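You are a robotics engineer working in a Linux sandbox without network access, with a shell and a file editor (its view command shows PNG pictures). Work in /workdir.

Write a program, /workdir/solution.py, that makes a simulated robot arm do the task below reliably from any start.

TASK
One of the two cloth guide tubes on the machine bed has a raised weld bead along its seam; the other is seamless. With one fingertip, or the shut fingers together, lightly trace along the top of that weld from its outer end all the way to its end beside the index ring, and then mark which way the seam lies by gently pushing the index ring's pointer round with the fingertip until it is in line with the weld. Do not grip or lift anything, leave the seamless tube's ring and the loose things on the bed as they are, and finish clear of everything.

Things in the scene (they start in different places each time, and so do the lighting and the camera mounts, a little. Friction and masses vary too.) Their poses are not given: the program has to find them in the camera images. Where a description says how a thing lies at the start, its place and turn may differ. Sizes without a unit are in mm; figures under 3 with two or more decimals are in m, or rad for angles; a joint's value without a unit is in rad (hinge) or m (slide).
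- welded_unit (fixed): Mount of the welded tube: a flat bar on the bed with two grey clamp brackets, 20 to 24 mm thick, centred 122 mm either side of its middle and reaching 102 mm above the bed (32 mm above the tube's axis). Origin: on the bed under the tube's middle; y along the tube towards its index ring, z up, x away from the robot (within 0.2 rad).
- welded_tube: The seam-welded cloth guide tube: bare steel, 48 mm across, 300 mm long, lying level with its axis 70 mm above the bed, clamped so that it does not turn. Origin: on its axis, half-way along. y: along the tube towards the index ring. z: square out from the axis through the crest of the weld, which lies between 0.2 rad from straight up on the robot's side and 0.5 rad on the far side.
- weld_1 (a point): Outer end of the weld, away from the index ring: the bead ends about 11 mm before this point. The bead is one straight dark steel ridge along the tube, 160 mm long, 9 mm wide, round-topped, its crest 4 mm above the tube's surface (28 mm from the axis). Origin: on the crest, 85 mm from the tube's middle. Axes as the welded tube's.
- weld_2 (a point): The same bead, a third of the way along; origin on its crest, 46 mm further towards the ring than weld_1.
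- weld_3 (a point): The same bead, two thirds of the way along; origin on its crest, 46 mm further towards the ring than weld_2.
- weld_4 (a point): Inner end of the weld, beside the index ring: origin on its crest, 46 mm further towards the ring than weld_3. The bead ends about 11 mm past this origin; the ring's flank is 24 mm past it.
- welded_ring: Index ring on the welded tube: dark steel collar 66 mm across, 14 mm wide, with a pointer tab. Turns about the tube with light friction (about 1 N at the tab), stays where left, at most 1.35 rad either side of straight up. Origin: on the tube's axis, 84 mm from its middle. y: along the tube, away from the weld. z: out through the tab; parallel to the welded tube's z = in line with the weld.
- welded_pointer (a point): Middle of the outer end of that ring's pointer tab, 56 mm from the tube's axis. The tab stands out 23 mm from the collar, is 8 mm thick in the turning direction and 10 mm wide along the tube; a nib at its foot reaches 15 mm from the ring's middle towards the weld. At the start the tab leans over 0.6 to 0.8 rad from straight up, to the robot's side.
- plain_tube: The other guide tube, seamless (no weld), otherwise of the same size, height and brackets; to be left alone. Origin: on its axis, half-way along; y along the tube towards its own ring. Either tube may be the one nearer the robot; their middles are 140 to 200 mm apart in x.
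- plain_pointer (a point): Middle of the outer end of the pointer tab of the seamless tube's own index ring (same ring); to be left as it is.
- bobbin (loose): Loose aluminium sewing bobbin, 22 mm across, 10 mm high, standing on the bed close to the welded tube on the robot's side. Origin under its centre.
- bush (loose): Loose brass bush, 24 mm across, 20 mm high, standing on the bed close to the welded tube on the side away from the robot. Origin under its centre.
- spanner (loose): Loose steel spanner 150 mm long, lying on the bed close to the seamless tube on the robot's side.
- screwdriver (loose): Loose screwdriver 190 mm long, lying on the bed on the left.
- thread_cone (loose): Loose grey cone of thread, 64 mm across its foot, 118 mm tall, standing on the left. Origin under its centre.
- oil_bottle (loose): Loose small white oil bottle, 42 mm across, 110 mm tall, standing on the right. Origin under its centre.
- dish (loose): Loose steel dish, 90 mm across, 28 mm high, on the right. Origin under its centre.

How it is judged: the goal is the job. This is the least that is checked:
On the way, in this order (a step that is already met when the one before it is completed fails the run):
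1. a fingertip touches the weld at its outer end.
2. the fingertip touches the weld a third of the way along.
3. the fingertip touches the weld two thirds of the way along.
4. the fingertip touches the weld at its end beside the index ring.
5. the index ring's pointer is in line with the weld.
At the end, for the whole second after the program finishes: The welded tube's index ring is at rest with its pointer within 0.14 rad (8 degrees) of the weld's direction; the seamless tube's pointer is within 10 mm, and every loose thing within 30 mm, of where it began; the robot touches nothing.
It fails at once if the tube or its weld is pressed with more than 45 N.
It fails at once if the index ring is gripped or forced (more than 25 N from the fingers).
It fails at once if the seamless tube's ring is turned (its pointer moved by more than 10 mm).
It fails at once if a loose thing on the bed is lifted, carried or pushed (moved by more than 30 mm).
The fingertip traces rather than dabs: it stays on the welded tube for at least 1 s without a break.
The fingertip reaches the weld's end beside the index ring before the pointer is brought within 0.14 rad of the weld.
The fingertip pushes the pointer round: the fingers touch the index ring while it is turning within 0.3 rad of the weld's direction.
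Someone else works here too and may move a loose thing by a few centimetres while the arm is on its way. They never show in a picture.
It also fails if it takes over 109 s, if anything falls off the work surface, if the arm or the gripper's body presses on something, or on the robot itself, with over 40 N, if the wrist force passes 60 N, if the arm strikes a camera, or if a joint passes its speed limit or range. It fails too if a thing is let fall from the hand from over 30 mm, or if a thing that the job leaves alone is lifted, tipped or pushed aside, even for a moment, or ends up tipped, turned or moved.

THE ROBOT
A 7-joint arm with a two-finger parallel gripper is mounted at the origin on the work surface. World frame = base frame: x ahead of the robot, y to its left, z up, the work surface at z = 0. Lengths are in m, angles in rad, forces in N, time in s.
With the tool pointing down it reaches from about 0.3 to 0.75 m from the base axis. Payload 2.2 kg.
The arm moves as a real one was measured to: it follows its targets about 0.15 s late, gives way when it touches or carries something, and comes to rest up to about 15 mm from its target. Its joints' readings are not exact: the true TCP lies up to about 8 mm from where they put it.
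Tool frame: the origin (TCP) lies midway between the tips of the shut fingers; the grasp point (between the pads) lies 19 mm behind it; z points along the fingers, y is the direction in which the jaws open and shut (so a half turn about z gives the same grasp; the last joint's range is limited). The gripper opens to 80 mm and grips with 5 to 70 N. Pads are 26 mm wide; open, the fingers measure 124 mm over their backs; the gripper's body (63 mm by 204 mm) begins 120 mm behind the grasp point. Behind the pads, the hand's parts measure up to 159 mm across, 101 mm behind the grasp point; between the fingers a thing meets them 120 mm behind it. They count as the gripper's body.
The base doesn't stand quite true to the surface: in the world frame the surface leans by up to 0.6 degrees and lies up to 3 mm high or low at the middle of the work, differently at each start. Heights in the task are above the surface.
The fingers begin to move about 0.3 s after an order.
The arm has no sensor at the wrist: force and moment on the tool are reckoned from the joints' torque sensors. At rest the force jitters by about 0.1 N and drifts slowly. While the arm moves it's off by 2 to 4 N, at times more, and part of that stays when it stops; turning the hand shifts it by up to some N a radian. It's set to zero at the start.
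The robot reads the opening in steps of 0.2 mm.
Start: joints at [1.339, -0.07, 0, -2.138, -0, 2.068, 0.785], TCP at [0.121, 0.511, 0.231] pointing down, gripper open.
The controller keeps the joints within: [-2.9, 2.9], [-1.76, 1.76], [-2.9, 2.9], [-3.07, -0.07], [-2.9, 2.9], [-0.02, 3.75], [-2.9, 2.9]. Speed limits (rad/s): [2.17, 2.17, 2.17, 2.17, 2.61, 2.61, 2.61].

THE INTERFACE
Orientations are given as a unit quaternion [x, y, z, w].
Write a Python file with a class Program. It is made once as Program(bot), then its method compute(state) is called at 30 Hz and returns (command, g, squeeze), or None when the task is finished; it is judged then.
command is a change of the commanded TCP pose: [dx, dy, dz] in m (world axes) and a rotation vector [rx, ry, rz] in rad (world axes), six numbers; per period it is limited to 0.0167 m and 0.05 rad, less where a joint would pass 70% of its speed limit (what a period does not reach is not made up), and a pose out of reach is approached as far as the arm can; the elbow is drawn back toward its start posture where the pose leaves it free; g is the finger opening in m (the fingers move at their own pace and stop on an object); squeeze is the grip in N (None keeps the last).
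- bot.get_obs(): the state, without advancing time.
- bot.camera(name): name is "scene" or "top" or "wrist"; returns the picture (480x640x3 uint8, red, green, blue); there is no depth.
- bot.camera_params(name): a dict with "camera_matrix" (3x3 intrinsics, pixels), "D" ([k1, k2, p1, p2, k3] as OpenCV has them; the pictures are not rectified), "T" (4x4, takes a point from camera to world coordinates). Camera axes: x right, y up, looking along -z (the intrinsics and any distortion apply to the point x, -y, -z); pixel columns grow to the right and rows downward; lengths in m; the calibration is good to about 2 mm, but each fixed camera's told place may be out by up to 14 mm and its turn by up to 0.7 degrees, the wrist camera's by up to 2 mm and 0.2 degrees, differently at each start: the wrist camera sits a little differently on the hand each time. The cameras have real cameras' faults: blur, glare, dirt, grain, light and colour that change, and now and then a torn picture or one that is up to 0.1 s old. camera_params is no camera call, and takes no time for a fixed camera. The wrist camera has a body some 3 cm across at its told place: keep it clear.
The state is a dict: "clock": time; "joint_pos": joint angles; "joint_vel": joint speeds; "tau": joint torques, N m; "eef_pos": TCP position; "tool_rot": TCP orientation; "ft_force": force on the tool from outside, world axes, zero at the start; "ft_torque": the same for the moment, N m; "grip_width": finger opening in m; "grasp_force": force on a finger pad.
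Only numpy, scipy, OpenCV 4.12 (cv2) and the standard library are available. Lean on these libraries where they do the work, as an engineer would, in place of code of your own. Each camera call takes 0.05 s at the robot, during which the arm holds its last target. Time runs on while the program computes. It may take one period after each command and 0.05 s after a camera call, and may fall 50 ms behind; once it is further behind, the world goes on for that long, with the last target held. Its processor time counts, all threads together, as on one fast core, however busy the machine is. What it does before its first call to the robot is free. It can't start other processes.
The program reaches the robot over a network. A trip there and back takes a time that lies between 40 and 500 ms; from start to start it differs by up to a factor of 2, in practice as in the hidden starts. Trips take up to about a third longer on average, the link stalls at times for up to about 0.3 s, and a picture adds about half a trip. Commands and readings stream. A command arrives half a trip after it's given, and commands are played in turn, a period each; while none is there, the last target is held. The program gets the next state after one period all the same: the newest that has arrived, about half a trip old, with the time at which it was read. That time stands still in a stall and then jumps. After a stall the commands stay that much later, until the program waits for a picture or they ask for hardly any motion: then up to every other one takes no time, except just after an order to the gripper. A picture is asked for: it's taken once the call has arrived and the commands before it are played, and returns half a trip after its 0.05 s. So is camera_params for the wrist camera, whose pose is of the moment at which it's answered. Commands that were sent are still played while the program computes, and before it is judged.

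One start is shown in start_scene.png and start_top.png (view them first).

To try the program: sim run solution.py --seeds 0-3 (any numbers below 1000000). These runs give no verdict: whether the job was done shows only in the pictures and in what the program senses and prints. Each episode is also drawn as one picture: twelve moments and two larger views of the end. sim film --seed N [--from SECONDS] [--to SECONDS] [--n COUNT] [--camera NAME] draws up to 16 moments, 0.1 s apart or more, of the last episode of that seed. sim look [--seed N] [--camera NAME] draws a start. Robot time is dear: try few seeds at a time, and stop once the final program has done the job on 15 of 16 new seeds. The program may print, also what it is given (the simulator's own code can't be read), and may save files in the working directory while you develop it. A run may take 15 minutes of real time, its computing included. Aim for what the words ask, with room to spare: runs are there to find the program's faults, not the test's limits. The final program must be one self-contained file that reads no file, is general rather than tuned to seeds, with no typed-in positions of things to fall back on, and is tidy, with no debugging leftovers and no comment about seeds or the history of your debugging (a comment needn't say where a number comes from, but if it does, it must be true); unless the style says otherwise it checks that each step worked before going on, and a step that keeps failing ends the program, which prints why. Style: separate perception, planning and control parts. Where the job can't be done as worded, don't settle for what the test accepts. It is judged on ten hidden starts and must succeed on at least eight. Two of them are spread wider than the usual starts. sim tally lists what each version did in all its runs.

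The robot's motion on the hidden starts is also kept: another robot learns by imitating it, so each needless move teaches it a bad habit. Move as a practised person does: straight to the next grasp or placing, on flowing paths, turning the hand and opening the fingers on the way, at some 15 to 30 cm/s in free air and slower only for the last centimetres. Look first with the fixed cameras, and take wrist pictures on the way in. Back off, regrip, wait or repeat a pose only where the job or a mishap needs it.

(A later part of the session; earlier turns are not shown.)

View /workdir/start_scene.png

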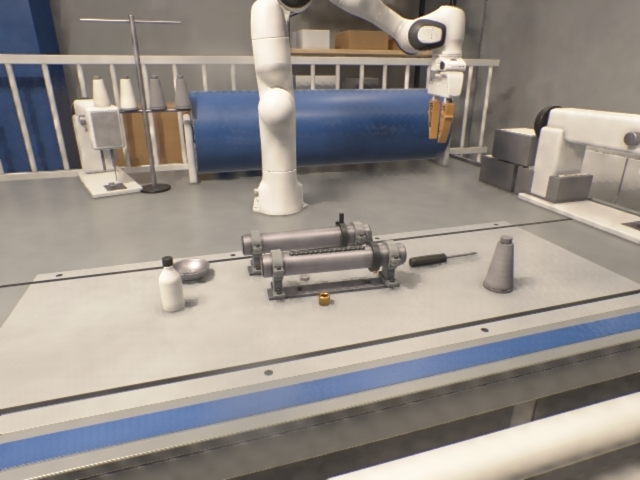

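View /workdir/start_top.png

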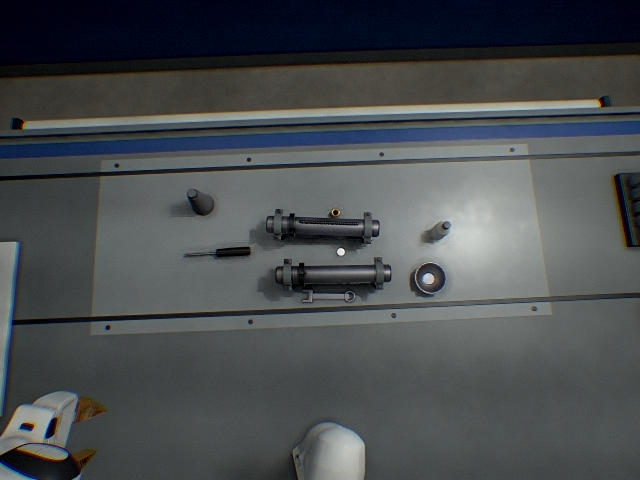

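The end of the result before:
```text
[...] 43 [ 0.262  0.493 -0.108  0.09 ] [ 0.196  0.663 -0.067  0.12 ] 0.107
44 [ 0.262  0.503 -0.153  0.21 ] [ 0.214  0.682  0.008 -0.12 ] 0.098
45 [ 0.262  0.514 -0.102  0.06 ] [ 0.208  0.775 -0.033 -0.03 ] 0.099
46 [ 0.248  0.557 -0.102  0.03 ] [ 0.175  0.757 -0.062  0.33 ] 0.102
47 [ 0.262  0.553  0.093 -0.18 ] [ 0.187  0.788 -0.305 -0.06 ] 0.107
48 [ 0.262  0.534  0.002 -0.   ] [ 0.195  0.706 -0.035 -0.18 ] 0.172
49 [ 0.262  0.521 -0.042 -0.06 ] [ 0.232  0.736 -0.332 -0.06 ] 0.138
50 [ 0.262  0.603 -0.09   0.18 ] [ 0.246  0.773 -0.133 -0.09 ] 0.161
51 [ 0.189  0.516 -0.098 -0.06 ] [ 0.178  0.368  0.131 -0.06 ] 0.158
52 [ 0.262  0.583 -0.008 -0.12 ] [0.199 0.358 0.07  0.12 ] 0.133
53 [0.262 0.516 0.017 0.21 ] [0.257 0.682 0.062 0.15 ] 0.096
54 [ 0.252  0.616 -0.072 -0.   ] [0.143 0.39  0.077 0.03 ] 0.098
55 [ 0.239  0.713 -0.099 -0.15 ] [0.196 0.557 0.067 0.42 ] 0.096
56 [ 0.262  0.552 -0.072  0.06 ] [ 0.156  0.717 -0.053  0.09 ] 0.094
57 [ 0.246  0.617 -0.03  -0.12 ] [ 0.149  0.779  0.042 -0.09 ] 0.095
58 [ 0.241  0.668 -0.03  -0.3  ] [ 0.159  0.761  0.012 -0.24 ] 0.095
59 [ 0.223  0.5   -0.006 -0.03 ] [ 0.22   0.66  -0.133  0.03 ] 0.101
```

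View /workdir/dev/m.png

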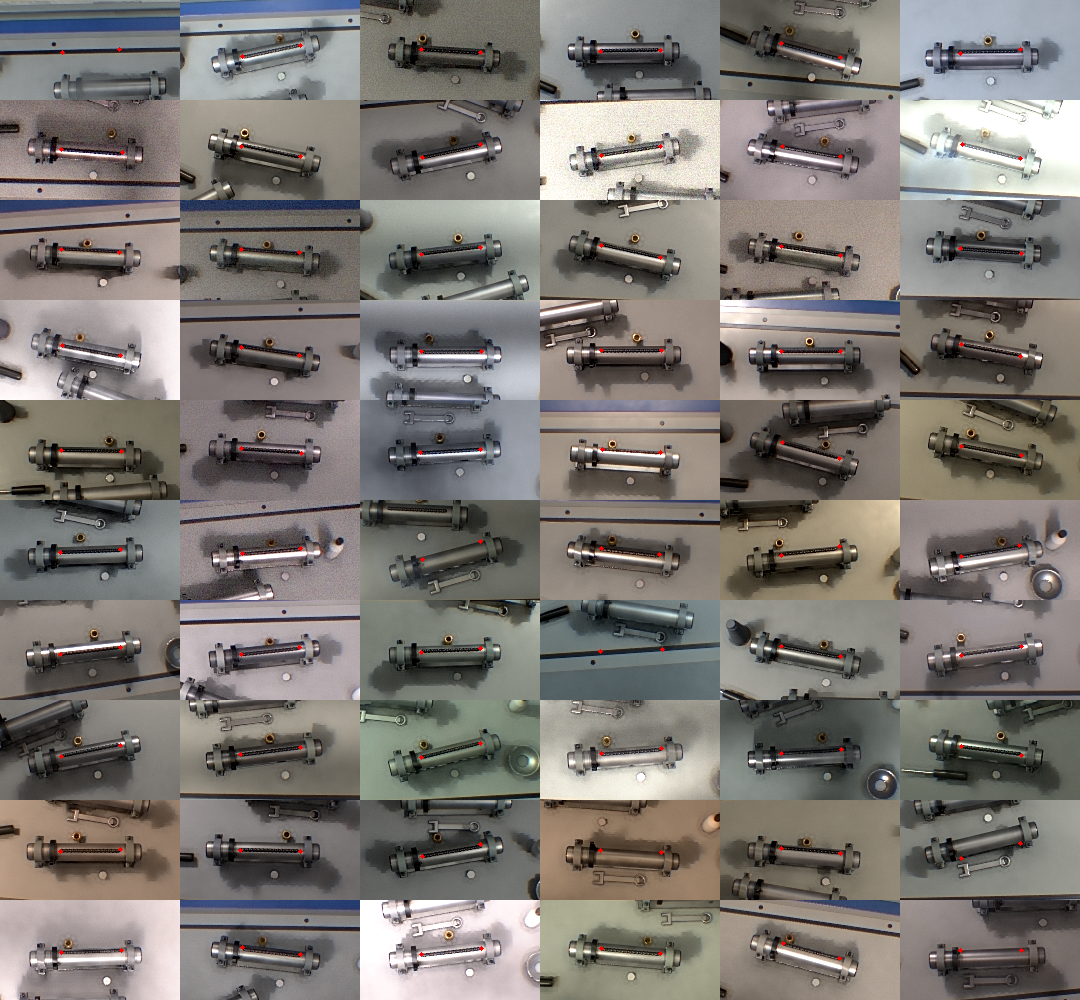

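```bash
cd /workdir; sed '/^if __name__/,$d' dev/top.py > dev/probe1.py; cat >> dev/probe1.py <<'E'
from scipy.spatial.transform import Rotation as R
class Program:
    def __init__(s,bot):
        s.bot=bot;s.gen=s.run();s.log=[];s.pics=[];s.g=0.
    def compute(s,st):
        s.st=st
        try: c=next(s.gen)
        except StopIteration:
            pickle.dump((s.log,s.pics,s.b),open(f'data/p1_{s.id}.pkl','wb'));return None
        s.log.append((st,s.p.copy(),s.R.as_quat(),s.ph));return c,s.g,20
    def to(s,p,Rr):
        c=np.r_[p-s.p,(Rr*s.R.inv()).as_rotvec()];s.p=p;s.R=Rr;return c
    def move(s,p,Rr,T):
        p0,R0=s.p,s.R;w=(Rr*R0.inv()).as_rotvec();n=int(T*30)
        for i in range(1,n+1):
            u=i/n;u=u*u*(3-2*u);yield s.to(p0+u*(p-p0),R.from_rotvec(u*w)*R0)
    def wait(s,T):
        for i in range(int(T*30)): yield np.zeros(6)
    def pic(s,n='wrist'):
        s.pics.append((n,s.bot.camera(n),s.bot.camera_params(n),s.bot.get_obs()))
    def run(s):
        s.p=s.st['eef_pos'].copy();s.R=R.from_quat(s.st['tool_rot']);s.ph='go'
        s.pic('top');s.pic('scene');b,_=find(View(*s.pics[0][1:3]));s.b=b;s.id=int(b[1]*1000);print(b,s.id)
        y=np.array([-np.sin(b[3]),np.cos(b[3]),0]);z=np.array([0,0,1.]);x=np.cross(y,z);c=np.array([b[1],b[2],.098])
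        Rr=R.from_matrix(np.c_[x,-y,-z])
        yield from s.move(c+.07*z-.04*x,Rr,3);yield from s.wait(1.5);s.pic()
        s.ph='b';yield from s.move(c+.04*z-.02*x-.06*y,Rr,1);yield from s.wait(1);s.pic()
        s.ph='c';yield from s.move(c+.02*z-.06*y,Rr,.7);yield from s.wait(1);s.pic()
        s.ph='d';f0=s.st['ft_force'][2]
        while s.st['ft_force'][2]-f0<8 and s.p[2]>.07: yield s.to(s.p-z*.01/30,Rr)
        yield from s.wait(1);s.pic()
        s.ph='t';yield from s.move(s.p+.11*y,Rr,3);yield from s.wait(1);s.pic()
        s.ph='u';yield from s.move(s.p+.06*z,Rr,1);yield from s.wait(.7);s.pic()
E
sim run dev/probe1.py --seeds 2-4; ls data pics
```

```text
seed 2: ran (23.61 s, 0.07 s of it while the program computed)
  peaks (forces smoothed over 0.04 s; joint_speed as a share of its limit): {'wrist_N': 44.47, 'joint_speed': 0.39}
  printed:
    (np.float32(0.26091436), np.float64(0.592208393353691), np.float64(-0.05850172245754898), np.float64(-0.18000000000000022)) 592
seed 3: ran (25.24 s, 0.11 s of it while the program computed)
  peaks (forces smoothed over 0.04 s; joint_speed as a share of its limit): {'wrist_N': 51.33, 'joint_speed': 0.31}
  printed:
    (np.float32(0.2625), np.float64(0.5828448721397708), np.float64(0.039002748289346356), np.float64(0.029999999999999583)) 582
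seed 4: ran (25.72 s, 0.08 s of it while the program computed)
  peaks (forces smoothed over 0.04 s; joint_speed as a share of its limit): {'wrist_N': 19.18, 'joint_speed': 0.25}
  printed:
    (np.float32(0.261994), np.float64(0.43641285827896326), np.float64(0.0348993013632809), np.float64(-0.18000000000000022)) 436
seed 2 drawn, picture: /workdir/pics/film_5_2.png
seed 3 drawn, picture: /workdir/pics/film_5_3.png
seed 4 drawn, picture: /workdir/pics/film_5_4.png
3 run
data:
p0_37032.pkl
p0_62991.pkl
p1_436.pkl
p1_582.pkl
p1_592.pkl
top

pics:
film_5_2.png
film_5_3.png
film_5_4.png
look_1.png
look_2.png
look_3.png
look_4.png
look_5.png
look_6.png
look_7.png
```

```bash
cd /workdir; cat > dev/v1.py <<'E'
import pickle,cv2,numpy as np
from scipy.spatial.transform import Rotation as R
np.set_printoptions(precision=1,suppress=True,linewidth=200)
rows=[]
for k in (592,582,436):
    log,pics,b=pickle.load(open(f'data/p1_{k}.pkl','rb'))
    rows.append(np.hstack([pics[i][1][...,::-1] for i in (2,4,6)]))
    if k!=582:
      for i,(st,p,q,ph) in enumerate(log):
        if i%6==0: print(i,ph,'%.2f'%st['clock'],p*1e3,(st['eef_pos']-p)*1e3,(R.from_quat(st['tool_rot'])*R.from_quat(q).inv()).as_rotvec()*1e3,st['ft_force'])
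cv2.imwrite('dev/m.png',np.vstack(rows))
E
python3 dev/v1.py
```

View /workdir/dev/m.png

```text
0 go 0.00 [120.5 509.5 230. ] [-0.2  0.2  0. ] [-0.   0.   0.6] [0. 0. 0.]
6 go 0.81 [127.8 500.1 229. ] [-7.4  9.7  1.1] [-0.   0.  26.1] [ 0.1 -0.   0.1]
12 go 1.01 [144.8 478.  226.5] [-24.   31.4   3.2] [-0.7  0.4 84.9] [-0.3 -0.   0.6]
18 go 1.21 [170.  445.3 222.9] [-38.9  55.5   2.1] [-10.6   5.  150. ] [-1.   1.   0.9]
24 go 1.41 [201.9 403.9 218.3] [-49.7  72.8   3.1] [-20.1  13.9 200.8] [ 0.3  0.2 -0.7]
30 go 1.61 [238.9 355.9 213. ] [-60.4  83.7   6.2] [-25.3  25.1 239.2] [ 0.5 -0.4 -0.3]
36 go 1.80 [279.5 303.2 207.2] [-69.4  92.    8.1] [-31.2  33.2 272.8] [-1.  -1.6 -0. ]
42 go 2.00 [322.2 247.9 201.1] [-74.2  96.8   8.8] [-28.8  37.3 291.7] [-0.5  0.1 -0. ]
48 go 2.21 [365.3 191.9 194.9] [-75.7  96.6   9.1] [-21.1  38.2 295.7] [-0.9 -0.1 -0.1]
54 go 2.41 [407.5 137.2 188.9] [-78.1  97.5   9.7] [-12.3  35.  298.5] [ 0.1 -1.2  0.3]
60 go 2.61 [447.1  85.9 183.2] [-78.   92.4  12. ] [  2.2  24.4 283.1] [-0.8 -2.4  0.1]
66 go 2.81 [482.5  39.9 178.1] [-76.9  85.2  12.5] [ 14.7   8.9 256.2] [-1.3 -1.8  0. ]
72 go 3.01 [512.4   1.2 173.8] [-67.8  71.6  12.1] [  0.2  -2.5 226.8] [-1.9 -2.  -0.3]
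78 go 3.21 [535.  -28.2 170.6] [-56.3  56.   10.1] [-10.7  -3.  179.7] [-1.7 -2.   0. ]
84 go 3.41 [549.  -46.3 168.6] [-41.8  38.3   7.5] [-13.9  -0.7 119.9] [-1.  -1.   0.1]
90 go 3.61 [552.9 -51.3 168. ] [-22.9  16.    3.9] [-15.9  -2.   53.9] [-0.7 -2.1  0.8]
96 go 3.81 [552.9 -51.3 168. ] [-8.1 -0.3  0.8] [-18.2  -4.5   7.5] [-2.5 -1.3  1.5]
102 go 4.01 [552.9 -51.3 168. ] [-3.  -2.2 -0.7] [-18.4  -4.9   0.2] [-1.6 -1.2  1. ]
108 go 4.21 [552.9 -51.3 168. ] [-2.5 -1.  -0.8] [-16.3  -5.3   1.8] [-1.7 -1.6  1.6]
114 go 4.40 [552.9 -51.3 168. ] [-2.3 -1.  -1. ] [-14.4  -5.2   1.3] [-0.5 -1.6  1.8]
120 go 4.61 [552.9 -51.3 168. ] [-2.1 -0.5 -1.1] [-12.4  -5.2   1.6] [-0.5 -1.2  2.3]
126 go 4.81 [552.9 -51.3 168. ] [-2.  -0.1 -1.3] [-10.6  -5.3   1.7] [-0.1 -1.1  1.9]
132 go 5.01 [552.9 -51.3 168. ] [-1.8  0.2 -1.4] [-8.9 -5.3  1.8] [ 0.1 -1.2  1.9]
138 b 5.72 [553.3 -54.4 166.5] [-2.   3.8 -0.1] [-5.3 -5.4  1.9] [-0.8 -1.3  2.3]
144 b 5.92 [555.2 -67.6 160.2] [-3.9 17.1  6.2] [-5.3 -5.4  1.9] [-0.9 -1.1  2.6]
150 b 6.11 [557.8 -85.8 151.5] [-6.9 31.6 14.6] [-4.9 -4.9 -4.8] [-0.7  0.4  1.5]
156 b 6.32 [ 560.2 -103.   143.3] [-12.4  32.9  16.9] [ -6.4   5.8 -15.7] [ 0.2 -2.6 -0.2]
162 b 6.51 [ 561.7 -113.2  138.4] [-13.8  23.8  13.3] [-11.1  14.3 -16.6] [-3.5 -2.5 -0.1]
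168 b 6.71 [ 561.8 -114.   138. ] [-11.6   7.2   5.2] [-16.4  17.1 -14.7] [-1.  -1.9 -1.3]
174 b 6.92 [ 561.8 -114.   138. ] [-9.6 -1.4  0.6] [-17.6  18.7 -12.7] [-1.1 -1.2 -0.1]
180 b 7.12 [ 561.8 -114.   138. ] [-8.2  0.1  0.8] [-15.6  17.2  -9.8] [-2.1 -1.4  0.3]
186 b 7.32 [ 561.8 -114.   138. ] [-8.   0.6  0.7] [-13.4  16.9  -9.7] [-2.9 -1.2  0.6]
192 b 7.51 [ 561.8 -114.   138. ] [-7.9  0.8  0.5] [-11.5  16.6 -10. ] [-2.8 -0.8  0.3]
198 c 8.22 [ 563.7 -114.3  136.1] [-9.4  2.   2.3] [-7.  15.9 -9.9] [-2.7 -1.2  0.1]
204 c 8.41 [ 570.9 -115.6  128.7] [-16.7   3.3   9.7] [-7.  15.9 -9.8] [-2.6 -1.3  0.2]
210 c 8.62 [ 578.7 -117.   120.9] [-23.1   4.7  16.3] [-6.7 14.9 -9.5] [-3.1 -2.1  0.3]
216 c 8.82 [ 581.5 -117.5  118. ] [-19.4   3.6  11.4] [-9.2 14.  -9.1] [-1.2 -2.8 -0.2]
222 c 9.02 [ 581.5 -117.5  118. ] [-11.6   1.6   2.5] [-11.6  15.8  -8.5] [-1.6 -1.7 -0. ]
228 c 9.22 [ 581.5 -117.5  118. ] [-8.   0.9  0.1] [-11.2  16.   -8.5] [-2.1 -2.  -0.4]
234 c 9.41 [ 581.5 -117.5  118. ] [-7.2  1.1  0.6] [-9.8 14.3 -8.6] [-2.3 -1.9 -0.2]
240 c 9.62 [ 581.5 -117.5  118. ] [-7.1  1.4  0.5] [-8.  14.1 -8.6] [-2.6 -2.1  0.1]
246 d 9.81 [ 581.5 -117.5  117.7] [-7.1  1.7  0.8] [-6.6 14.  -8.6] [-2.7 -1.9  0.2]
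252 d 10.52 [ 581.5 -117.5  115.7] [-6.9  2.2  2.7] [-3.9 13.5 -8.7] [-2.4 -2.4 -0.6]
258 d 10.72 [ 581.5 -117.5  113.7] [-6.9  2.4  4.7] [-3.5 13.5 -8.6] [-2.  -2.  -0.5]
264 d 10.92 [ 581.5 -117.5  111.7] [-7.3  2.6  5.5] [-2.2 15.2 -8.7] [-1.9 -2.9 -0.5]
270 d 11.12 [ 581.5 -117.5  109.7] [-7.6  2.8  5.3] [-0.9 17.4 -8.7] [-1.6 -2.7  0. ]
276 d 11.32 [ 581.5 -117.5  107.7] [-7.4  2.9  5.4] [-0.1 17.6 -8.7] [-1.8 -2.7  0.8]
282 d 11.51 [ 581.5 -117.5  105.7] [-7.1  3.   5.6] [ 0.7 17.8 -8.7] [-1.9 -3.   0.7]
288 d 11.71 [ 581.5 -117.5  103.7] [-6.9  3.1  5.6] [ 1.4 18.  -8.8] [-1.8 -3.   0.3]
294 d 11.92 [ 581.5 -117.5  101.7] [-6.6  3.2  5.7] [ 2.1 18.2 -8.8] [-1.2 -2.5  1.1]
300 d 12.11 [ 581.5 -117.5   99.7] [-6.4  3.2  5.8] [ 2.7 18.4 -8.8] [-0.9 -2.3  0.3]
306 d 12.32 [ 581.5 -117.5   97.7] [-6.1  3.3  5.8] [ 3.3 18.7 -8.8] [-0.7 -2.4  0.2]
312 d 12.52 [ 581.5 -117.5   95.7] [-5.9  3.4  5.8] [ 3.9 18.9 -8.8] [-0.4 -2.4  0.1]
318 d 12.72 [ 581.5 -117.5   93.7] [-5.7  3.4  5.9] [ 4.4 18.9 -8.9] [-1.3 -2.8  1.1]
324 d 12.92 [ 581.5 -117.5   91.7] [-5.6  3.4  7.3] [ 4.9 18.5 -9. ] [-2.  -2.8  2.2]
330 d 13.12 [ 581.5 -117.5   89.7] [-5.6  3.4  8.6] [ 5.2 17.6 -9.2] [-2.  -2.7  3.4]
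336 d 13.32 [ 581.5 -117.5   87.7] [-5.5  3.4 10.1] [ 5.6 17.  -9.4] [-2.4 -2.6  5.1]
342 d 13.52 [ 581.5 -117.5   85.7] [-5.5  3.5 11.6] [ 5.9 16.2 -9.5] [-3.1 -2.9  6.6]
348 d 13.72 [ 581.5 -117.5   83.7] [-5.4  3.5 13.1] [ 6.2 15.5 -9.6] [-2.8 -2.6  7.6]
354 d 13.92 [ 581.5 -117.5   82.7] [-5.4  3.5 13.7] [ 6.4 14.8 -9.7] [-2.5 -2.5  8.7]
360 d 14.12 [ 581.5 -117.5   82.7] [-5.3  3.5 13.3] [ 6.7 14.2 -9.9] [-3.  -2.3 10. ]
366 d 14.31 [ 581.5 -117.5   82.7] [-5.3  3.5 13.3] [  7.  14. -10.] [-2.8 -2.3 10.4]
372 d 14.52 [ 581.5 -117.5   82.7] [-5.3  3.5 13.3] [  7.3  13.9 -10.1] [-2.8 -2.3 10.4]
378 d 14.72 [ 581.5 -117.5   82.7] [-5.3  3.5 13.3] [  7.6  13.9 -10.2] [-2.7 -2.3 10.3]
384 t 15.43 [ 581.5 -117.2   82.7] [-5.4  3.2 13.3] [  8.2  13.8 -10.5] [-2.9 -2.2 10.5]
390 t 15.62 [ 582.  -114.5   82.7] [-5.9  0.5 13.3] [  8.2  13.8 -10.5] [-3.  -2.2 10.6]
396 t 15.82 [ 582.9 -109.5   82.7] [-6.7 -4.3 13.3] [ 7.8 13.9 -9.4] [-3.4 -2.5 10.4]
402 t 16.02 [ 584.2 -102.6   82.7] [ -7.8 -10.6  13.3] [ 5.4 14.1 -4.6] [-3.9 -4.3 11.6]
408 t 16.22 [585.7 -94.2  82.7] [ -9.1 -17.9  13.3] [ 1.5 14.8  3.3] [-3.9 -7.1 11.7]
414 t 16.43 [587.5 -84.6  82.7] [-10.4 -25.8  13.3] [-4.9 15.8  6.5] [-3.8 -8.8 10.4]
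420 t 16.62 [589.4 -74.2  82.7] [ -9.8 -28.4  13.4] [-4.3 12.2  7.4] [-4.3 -7.8  9.9]
426 t 16.82 [591.3 -63.4  82.7] [ -8.7 -25.6  13.3] [-3.4  9.3 10.8] [ -6.9 -14.1  14.6]
432 t 17.02 [593.3 -52.7  82.7] [-10.5 -36.2  13.4] [-15.2  10.7   9.4] [ -7.  -15.   12.7]
438 t 17.23 [595.2 -42.3  82.7] [-11.9 -44.3  13.3] [-29.3  12.4  11.6] [ -6.2 -20.1   9.7]
444 t 17.42 [596.9 -32.7  82.7] [-13.5 -53.3  13.3] [-42.8  13.8  12.9] [ -7.4 -25.1   9.2]
450 t 17.62 [598.4 -24.2  82.7] [-14.7 -61.   13.2] [-58.5  15.2  15.1] [ -8.1 -30.8   9.4]
456 t 17.82 [599.7 -17.3  82.7] [-15.7 -67.3  13.2] [-72.2  16.1  16.8] [-10.4 -34.5  10.5]
462 t 18.02 [600.6 -12.3  82.7] [-16.4 -71.7  13.2] [-83.8  16.7  18. ] [-11.6 -38.5  11.3]
468 t 18.23 [601.1  -9.7  82.7] [-16.7 -73.9  13.2] [-93.9  17.4  19. ] [-11.8 -40.7  12.6]
474 t 18.42 [601.2  -9.3  82.7] [-16.7 -74.   13.2] [-100.6   18.    19.6] [-12.3 -42.   12.6]
480 t 18.62 [601.2  -9.3  82.7] [-16.7 -73.9  13.2] [-104.3   18.4   19.8] [-12.2 -42.4  12.6]
486 t 18.82 [601.2  -9.3  82.7] [-16.7 -73.9  13.2] [-105.1   18.8   19.9] [-12.3 -42.2  12.6]
492 t 18.97 [601.2  -9.3  82.7] [-16.7 -73.9  13.2] [-105.5   18.9   20. ] [-12.3 -41.8  12.6]
498 t 19.23 [601.2  -9.3  82.7] [-16.7 -73.9  13.2] [-106.1   19.    20.3] [-12.4 -41.7  12.6]
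504 u 20.07 [601.2  -9.3  84.3] [-16.7 -73.9  11.5] [-107.3   19.2   20.7] [-12.3 -41.5  12.4]
510 u 20.28 [601.2  -9.3  95.6] [-16.7 -73.9   0.2] [-107.3   19.2   20.7] [-12.4 -41.6  12.3]
516 u 20.48 [601.2  -9.3 112.7] [-13.6 -60.6 -15.8] [-87.5  14.   17.1] [ -5.7 -28.4   4.4]
522 u 20.68 [601.2  -9.3 129.7] [ -3.    3.1 -27.9] [-23.6  -5.1  25.7] [-1.5  1.8 -0.8]
528 u 20.88 [601.2  -9.3 141. ] [  4.2  -0.6 -30.4] [-18.6 -16.   10.5] [-1.8 -2.2 -1.3]
534 u 21.08 [601.2  -9.3 142.7] [  6.1  -2.9 -14. ] [-17.9 -17.3   4.1] [-0.9 -0.4 -0.9]
540 u 21.28 [601.2  -9.3 142.7] [ 4.5 -2.9 -3.4] [-17.7 -16.1   3. ] [-2.5 -0.7 -0.2]
546 u 21.48 [601.2  -9.3 142.7] [ 3.6 -2.9 -3.1] [-17.6 -13.8   2.8] [-1.9 -0.9 -0.8]
552 u 21.68 [601.2  -9.3 142.7] [ 3.5 -2.9 -3.1] [-17.5 -13.5   2.7] [-1.6 -1.2 -0.7]
0 go 0.00 [120.4 509.6 230. ] [-0.1  0.2  0. ] [-0.   0.   0.6] [0. 0. 0.]
6 go 1.13 [125.1 501.7 229. ] [-4.8  8.   1.1] [-0.   0.  26.1] [0.1 0.  0. ]
12 go 1.33 [136.  483.3 226.5] [-15.7  26.5   3.5] [-0.1  0.1 85.9] [0.1 0.  0.1]
18 go 1.54 [152.1 456.  222.9] [-30.3  52.2   5.9] [ -2.7   1.3 170.9] [-0.9  0.6  0.1]
24 go 1.73 [172.5 421.5 218.3] [-41.1  75.9   5.2] [-13.9   7.2 247.8] [ 1.3  1.3 -0.9]
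30 go 1.94 [196.2 381.5 213. ] [-49.5  90.8   7.7] [-22.4  16.1 302.6] [0.2 1.5 0.2]
36 go 2.14 [222.2 337.6 207.2] [-58.  100.5  10.6] [-28.2  28.4 344.7] [-0.3  2.6  0.3]
42 go 2.33 [249.5 291.5 201.1] [-65.  110.   12.3] [-32.5  36.3 384.4] [0.2 2.1 1.8]
48 go 2.53 [277.1 244.8 194.9] [-66.6 111.8  12.5] [-31.5  40.6 395.1] [-0.8  3.8 -0.7]
54 go 2.74 [304.1 199.2 188.9] [-66.  109.4  12.4] [-27.4  43.2 391. ] [0.5 4.7 0. ]
60 go 2.93 [329.4 156.4 183.2] [-65.7 107.2  12.4] [-21.4  43.9 385.4] [ 0.6  3.7 -0.5]
66 go 3.13 [352.1 118.1 178.1] [-62.1  99.4  11.7] [-14.4  42.2 359.6] [0.5 4.  0.7]
72 go 3.33 [371.2  85.8 173.8] [-55.9  88.   10.5] [ -7.9  38.6 320. ] [2.2 4.2 0.2]
78 go 3.53 [385.7  61.3 170.6] [-48.6  72.8  10.7] [  1.4  29.9 266.8] [1.5 4.5 0.8]
84 go 3.73 [394.6  46.2 168.6] [-39.6  54.1   9.4] [ 11.1  18.8 199.7] [1.7 4.4 1. ]
90 go 3.93 [397.1  42.1 168. ] [-26.6  31.    5.2] [ 11.8  12.8 119.9] [2.  4.7 0.4]
96 go 3.97 [397.1  42.1 168. ] [-24.1  27.1   4.6] [ 10.9  12.2 107.1] [1.5 4.4 0.2]
102 go 4.34 [397.1  42.1 168. ] [-7.9  0.6  0.1] [-2.4 13.3 24.3] [ 2.8  3.2 -0.1]
108 go 4.53 [397.1  42.1 168. ] [-7.4  0.4  0. ] [-4.1 13.6 18.8] [ 2.3  4.2 -0.3]
114 go 4.73 [397.1  42.1 168. ] [-7.  -1.3  0.6] [-8.7 11.8 15.3] [2.4 4.8 0.1]
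120 go 4.93 [397.1  42.1 168. ] [-7.  -1.2  0.7] [-11.1  11.6  10.1] [2.5 4.9 0.4]
126 go 5.13 [397.1  42.1 168. ] [-6.9 -1.3  0.6] [-12.6  11.7   4.1] [ 2.3  5.2 -0.3]
132 go 5.33 [397.1  42.1 168. ] [-6.9 -1.4  0.7] [-13.9  11.7  -1.5] [2.7 5.1 0.1]
138 b 6.53 [397.5  39.  166.5] [-7.3  1.3  2.1] [-16.2  12.   -9.1] [2.5 5.1 0. ]
144 b 6.73 [399.4  25.8 160.2] [-9.2 14.5  8.4] [-16.2  12.   -9.1] [2.6 5.2 0. ]
150 b 6.93 [402.    7.6 151.5] [-11.7  32.2  17. ] [-16.1  12.1  -9. ] [2.7 5.2 0.4]
156 b 7.12 [404.4  -9.6 143.3] [-12.5  41.1  22.6] [-17.   13.6 -10.1] [2.9 5.4 0.5]
162 b 7.33 [405.9 -19.8 138.4] [-11.4  34.9  19.6] [-18.4  17.  -11.8] [3.6 6.2 0.4]
168 b 7.53 [406.  -20.6 138. ] [-9.  17.6 10.6] [-16.   19.1 -13.5] [ 1.5  5.2 -1.1]
174 b 7.73 [406.  -20.6 138. ] [-6.8  3.3  3.5] [-15.3  19.6 -12.7] [ 2.5  4.9 -1.3]
180 b 7.92 [406.  -20.6 138. ] [-5.9 -1.   1. ] [-16.   19.5 -10.4] [ 3.7  6.  -1.2]
186 b 8.12 [406.  -20.6 138. ] [-5.7 -0.7  1.2] [-14.7  18.8  -9.1] [ 3.7  6.3 -1.3]
192 b 8.32 [406.  -20.6 138. ] [-5.6 -0.5  1.4] [-14.3  18.4  -8.8] [ 3.7  6.8 -1.2]
198 c 9.33 [407.9 -20.9 136.1] [-7.4 -0.3  3.9] [-14.4  17.8  -8.8] [ 3.9  5.9 -1.2]
204 c 9.53 [415.1 -22.2 128.7] [-14.7   1.   11.3] [-14.4  17.8  -8.8] [ 3.8  5.9 -1.2]
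210 c 9.73 [422.9 -23.6 120.9] [-22.2   2.5  18.9] [-14.1  17.5  -8.8] [ 3.4  5.6 -1.4]
216 c 9.93 [425.7 -24.1 118. ] [-21.9   2.5  17.4] [-13.   12.9  -8.9] [2.7 6.  0.3]
222 c 10.13 [425.7 -24.1 118. ] [-15.2   1.    7.8] [-12.7  10.3  -9. ] [1.4 4.9 0.1]
228 c 10.32 [425.7 -24.1 118. ] [-9.1 -0.1  1.7] [-13.3  12.3  -9. ] [1.4 4.7 0.5]
234 c 10.53 [425.7 -24.1 118. ] [-7.  -0.3  0.1] [-13.8  14.6  -8.9] [0.3 4.6 1.4]
240 c 10.72 [425.7 -24.1 118. ] [-6.7 -0.3  0.3] [-13.9  14.1  -8.8] [0.4 4.8 1. ]
246 d 10.93 [425.7 -24.1 117.7] [-6.7 -0.4  0.8] [-13.9  14.   -8.8] [0.4 5.  1. ]
252 d 11.93 [425.7 -24.1 115.7] [-6.7 -0.4  2.9] [-14.2  13.8  -8.8] [0.3 5.2 1.1]
258 d 12.13 [425.7 -24.1 113.7] [-6.7 -0.4  4.9] [-14.1  13.8  -8.8] [0.4 5.2 1.3]
264 d 12.33 [425.7 -24.1 111.7] [-6.8 -0.4  6.7] [-13.9  14.3  -8.8] [0.7 5.4 1.6]
270 d 12.54 [425.7 -24.1 109.7] [-7.  -0.4  6.9] [-13.9  16.4  -8.8] [1.3 5.7 0.9]
276 d 12.73 [425.7 -24.1 107.7] [-6.7 -0.4  6.8] [-14.   17.4  -8.8] [1.5 5.5 1.3]
282 d 12.94 [425.7 -24.1 105.7] [-6.4 -0.4  6.9] [-14.1  18.1  -8.7] [1.  5.1 1.3]
288 d 13.13 [425.7 -24.1 103.7] [-6.1 -0.5  7.2] [-14.1  18.7  -8.7] [1.2 5.5 1.3]
294 d 13.33 [425.7 -24.1 101.7] [-5.8 -0.5  7.3] [-14.2  19.4  -8.7] [1.8 6.  1.9]
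300 d 13.53 [425.7 -24.1  99.7] [-5.7 -0.5  7.3] [-14.1  19.9  -8.7] [1.6 5.8 1.4]
306 d 13.74 [425.7 -24.1  97.7] [-5.8 -0.5  7.2] [-14.1  20.   -8.6] [2.4 6.2 1.1]
312 d 13.94 [425.7 -24.1  95.7] [-5.8 -0.5  7.2] [-14.1  20.   -8.6] [2.8 5.9 0.8]
318 d 14.13 [425.7 -24.1  93.7] [-5.7 -0.4  7.3] [-14.   19.9  -8.6] [2.6 5.6 1.6]
324 d 14.34 [425.7 -24.1  91.7] [-5.5 -0.4  8.3] [-14.   19.5  -8.6] [2.2 5.9 2.6]
330 d 14.54 [425.7 -24.1  89.7] [-5.5 -0.4  9.7] [-14.   18.5  -8.5] [1.9 6.1 4.2]
336 d 14.74 [425.7 -24.1  87.7] [-5.5 -0.4 11.1] [-13.9  17.8  -8.5] [1.5 5.9 5.8]
342 d 14.93 [425.7 -24.1  85.7] [-5.5 -0.4 12.6] [-13.9  17.1  -8.5] [1.3 5.7 7.6]
348 d 15.13 [425.7 -24.1  84. ] [-5.5 -0.4 13.7] [-13.9  16.4  -8.4] [1.1 4.9 9. ]
354 d 15.33 [425.7 -24.1  84. ] [-5.5 -0.4 13.2] [-13.9  15.7  -8.4] [ 0.6  4.9 10.5]
360 d 15.54 [425.7 -24.1  84. ] [-5.5 -0.4 12.7] [-13.9  15.   -8.3] [-0.1  4.9 12.6]
366 d 15.73 [425.7 -24.1  84. ] [-5.5 -0.4 12.7] [-13.9  14.8  -8.3] [-0.2  5.  12.8]
372 d 15.94 [425.7 -24.1  84. ] [-5.5 -0.4 12.7] [-13.9  14.8  -8.3] [-0.2  4.9 13. ]
378 t 16.14 [425.7 -24.1  84. ] [-5.5 -0.4 12.7] [-13.9  14.8  -8.3] [-0.4  5.  12.9]
384 t 17.16 [426.  -22.3  84. ] [-5.8 -2.2 12.7] [-14.   14.8  -8.3] [-0.5  5.  12.8]
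390 t 17.35 [426.8 -18.   84. ] [-6.6 -6.5 12.7] [-14.   14.8  -8.3] [-0.4  5.  12.9]
396 t 17.55 [427.9 -11.7  84. ] [ -7.7 -12.5  12.7] [-14.2  14.8  -7.5] [-0.1  4.2 12.7]
402 t 17.75 [429.4  -3.7  84. ] [ -9.1 -19.7  12.7] [-14.7  14.7  -5.4] [-0.1  1.6 12.5]
408 t 17.96 [431.1   5.5  84. ] [-10.7 -27.6  12.6] [-15.5  14.7  -1.8] [-0.8 -2.4 12.8]
414 t 18.15 [432.9  15.7  84. ] [-12.2 -34.3  12.5] [-17.   14.4   6.7] [-0.8 -3.6 12.7]
420 t 18.36 [434.9  26.4  84. ] [-13.7 -37.1  12.1] [-20.4  13.9  12.2] [ 0.  -4.1 11.4]
426 t 18.54 [436.8  37.2  84. ] [-15.2 -40.2  11.7] [-23.2  14.2  13.1] [-2.4 -3.6 11.6]
432 t 18.75 [438.7  47.7  84. ] [-16.  -40.3  11.1] [-25.3  14.5  14. ] [-4.9 -2.7 12.4]
438 t 18.96 [440.5  57.6  84. ] [-16.5 -39.6  10.7] [-27.   14.3  14.5] [-4.3 -3.2 12.6]
444 t 19.15 [442.2  66.5  84. ] [-16.6 -38.7  10.5] [-28.3  13.6  14.7] [-5.  -2.8 12.1]
450 t 19.36 [443.5  74.   84. ] [-16.2 -36.1  10.4] [-29.2  12.4  14.6] [-5.8 -3.  12.9]
456 t 19.55 [444.6  79.6  84. ] [-15.6 -33.3  10.4] [-29.7  11.   14.3] [-5.5 -2.2 13.5]
462 t 19.74 [445.2  83.1  84. ] [-14.6 -29.4  10.6] [-29.7   9.4  13.8] [-6.7 -3.  13.5]
468 t 19.95 [445.4  84.1  84. ] [-13.1 -24.   10.8] [-29.5   7.8  13. ] [-7.4 -1.9 14.5]
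474 t 20.16 [445.4  84.1  84. ] [-12.  -19.9  11. ] [-29.2   6.6  12. ] [-6.6 -3.4 14.2]
480 t 20.35 [445.4  84.1  84. ] [-11.3 -17.5  11.2] [-28.9   5.8  11.8] [-6.3 -3.9 14.4]
486 t 20.54 [445.4  84.1  84. ] [-11.2 -17.2  11.2] [-28.9   5.8  11.4] [-6.  -4.  14.5]
492 t 20.74 [445.4  84.1  84. ] [-11.2 -17.1  11.2] [-28.9   5.7  11.4] [-6.  -3.9 14.4]
498 u 20.94 [445.4  84.1  84.2] [-11.  -16.2  11.1] [-28.8   5.3  12.2] [-6.  -3.6 14.3]
504 u 21.95 [445.4  84.1  92.3] [-11. -16.   3.] [-27.8   5.5  11.7] [-6.9 -3.6 15. ]
510 u 22.16 [445.4  84.1 108. ] [-10.9 -16.  -12.7] [-27.8   5.5  11.7] [-6.9 -3.6 14.9]
516 u 22.35 [445.4  84.1 125.7] [-10.  -15.3 -29.5] [-27.5   4.3  12.3] [-6.7 -1.2 12.3]
522 u 22.56 [445.4  84.1 139.6] [ -5.2  -7.7 -38.1] [-20.3  -2.4  15.1] [-1.2  4.1 -0.5]
528 u 22.75 [445.4  84.1 144. ] [  4.8  -1.6 -31.3] [-13.2 -15.7  15.9] [ 1.8  5.4 -0.9]
534 u 22.95 [445.4  84.1 144. ] [  7.   -2.3 -15.2] [-14.  -15.5  12.4] [ 3.   4.4 -1. ]
540 u 23.15 [445.4  84.1 144. ] [ 5.3 -2.5 -4.7] [-14.7 -15.7  12.3] [0.9 4.7 1.4]
546 u 23.36 [445.4  84.1 144. ] [ 4.4 -2.6 -3.7] [-14.8 -13.8  12.3] [1.  4.3 1.5]
```

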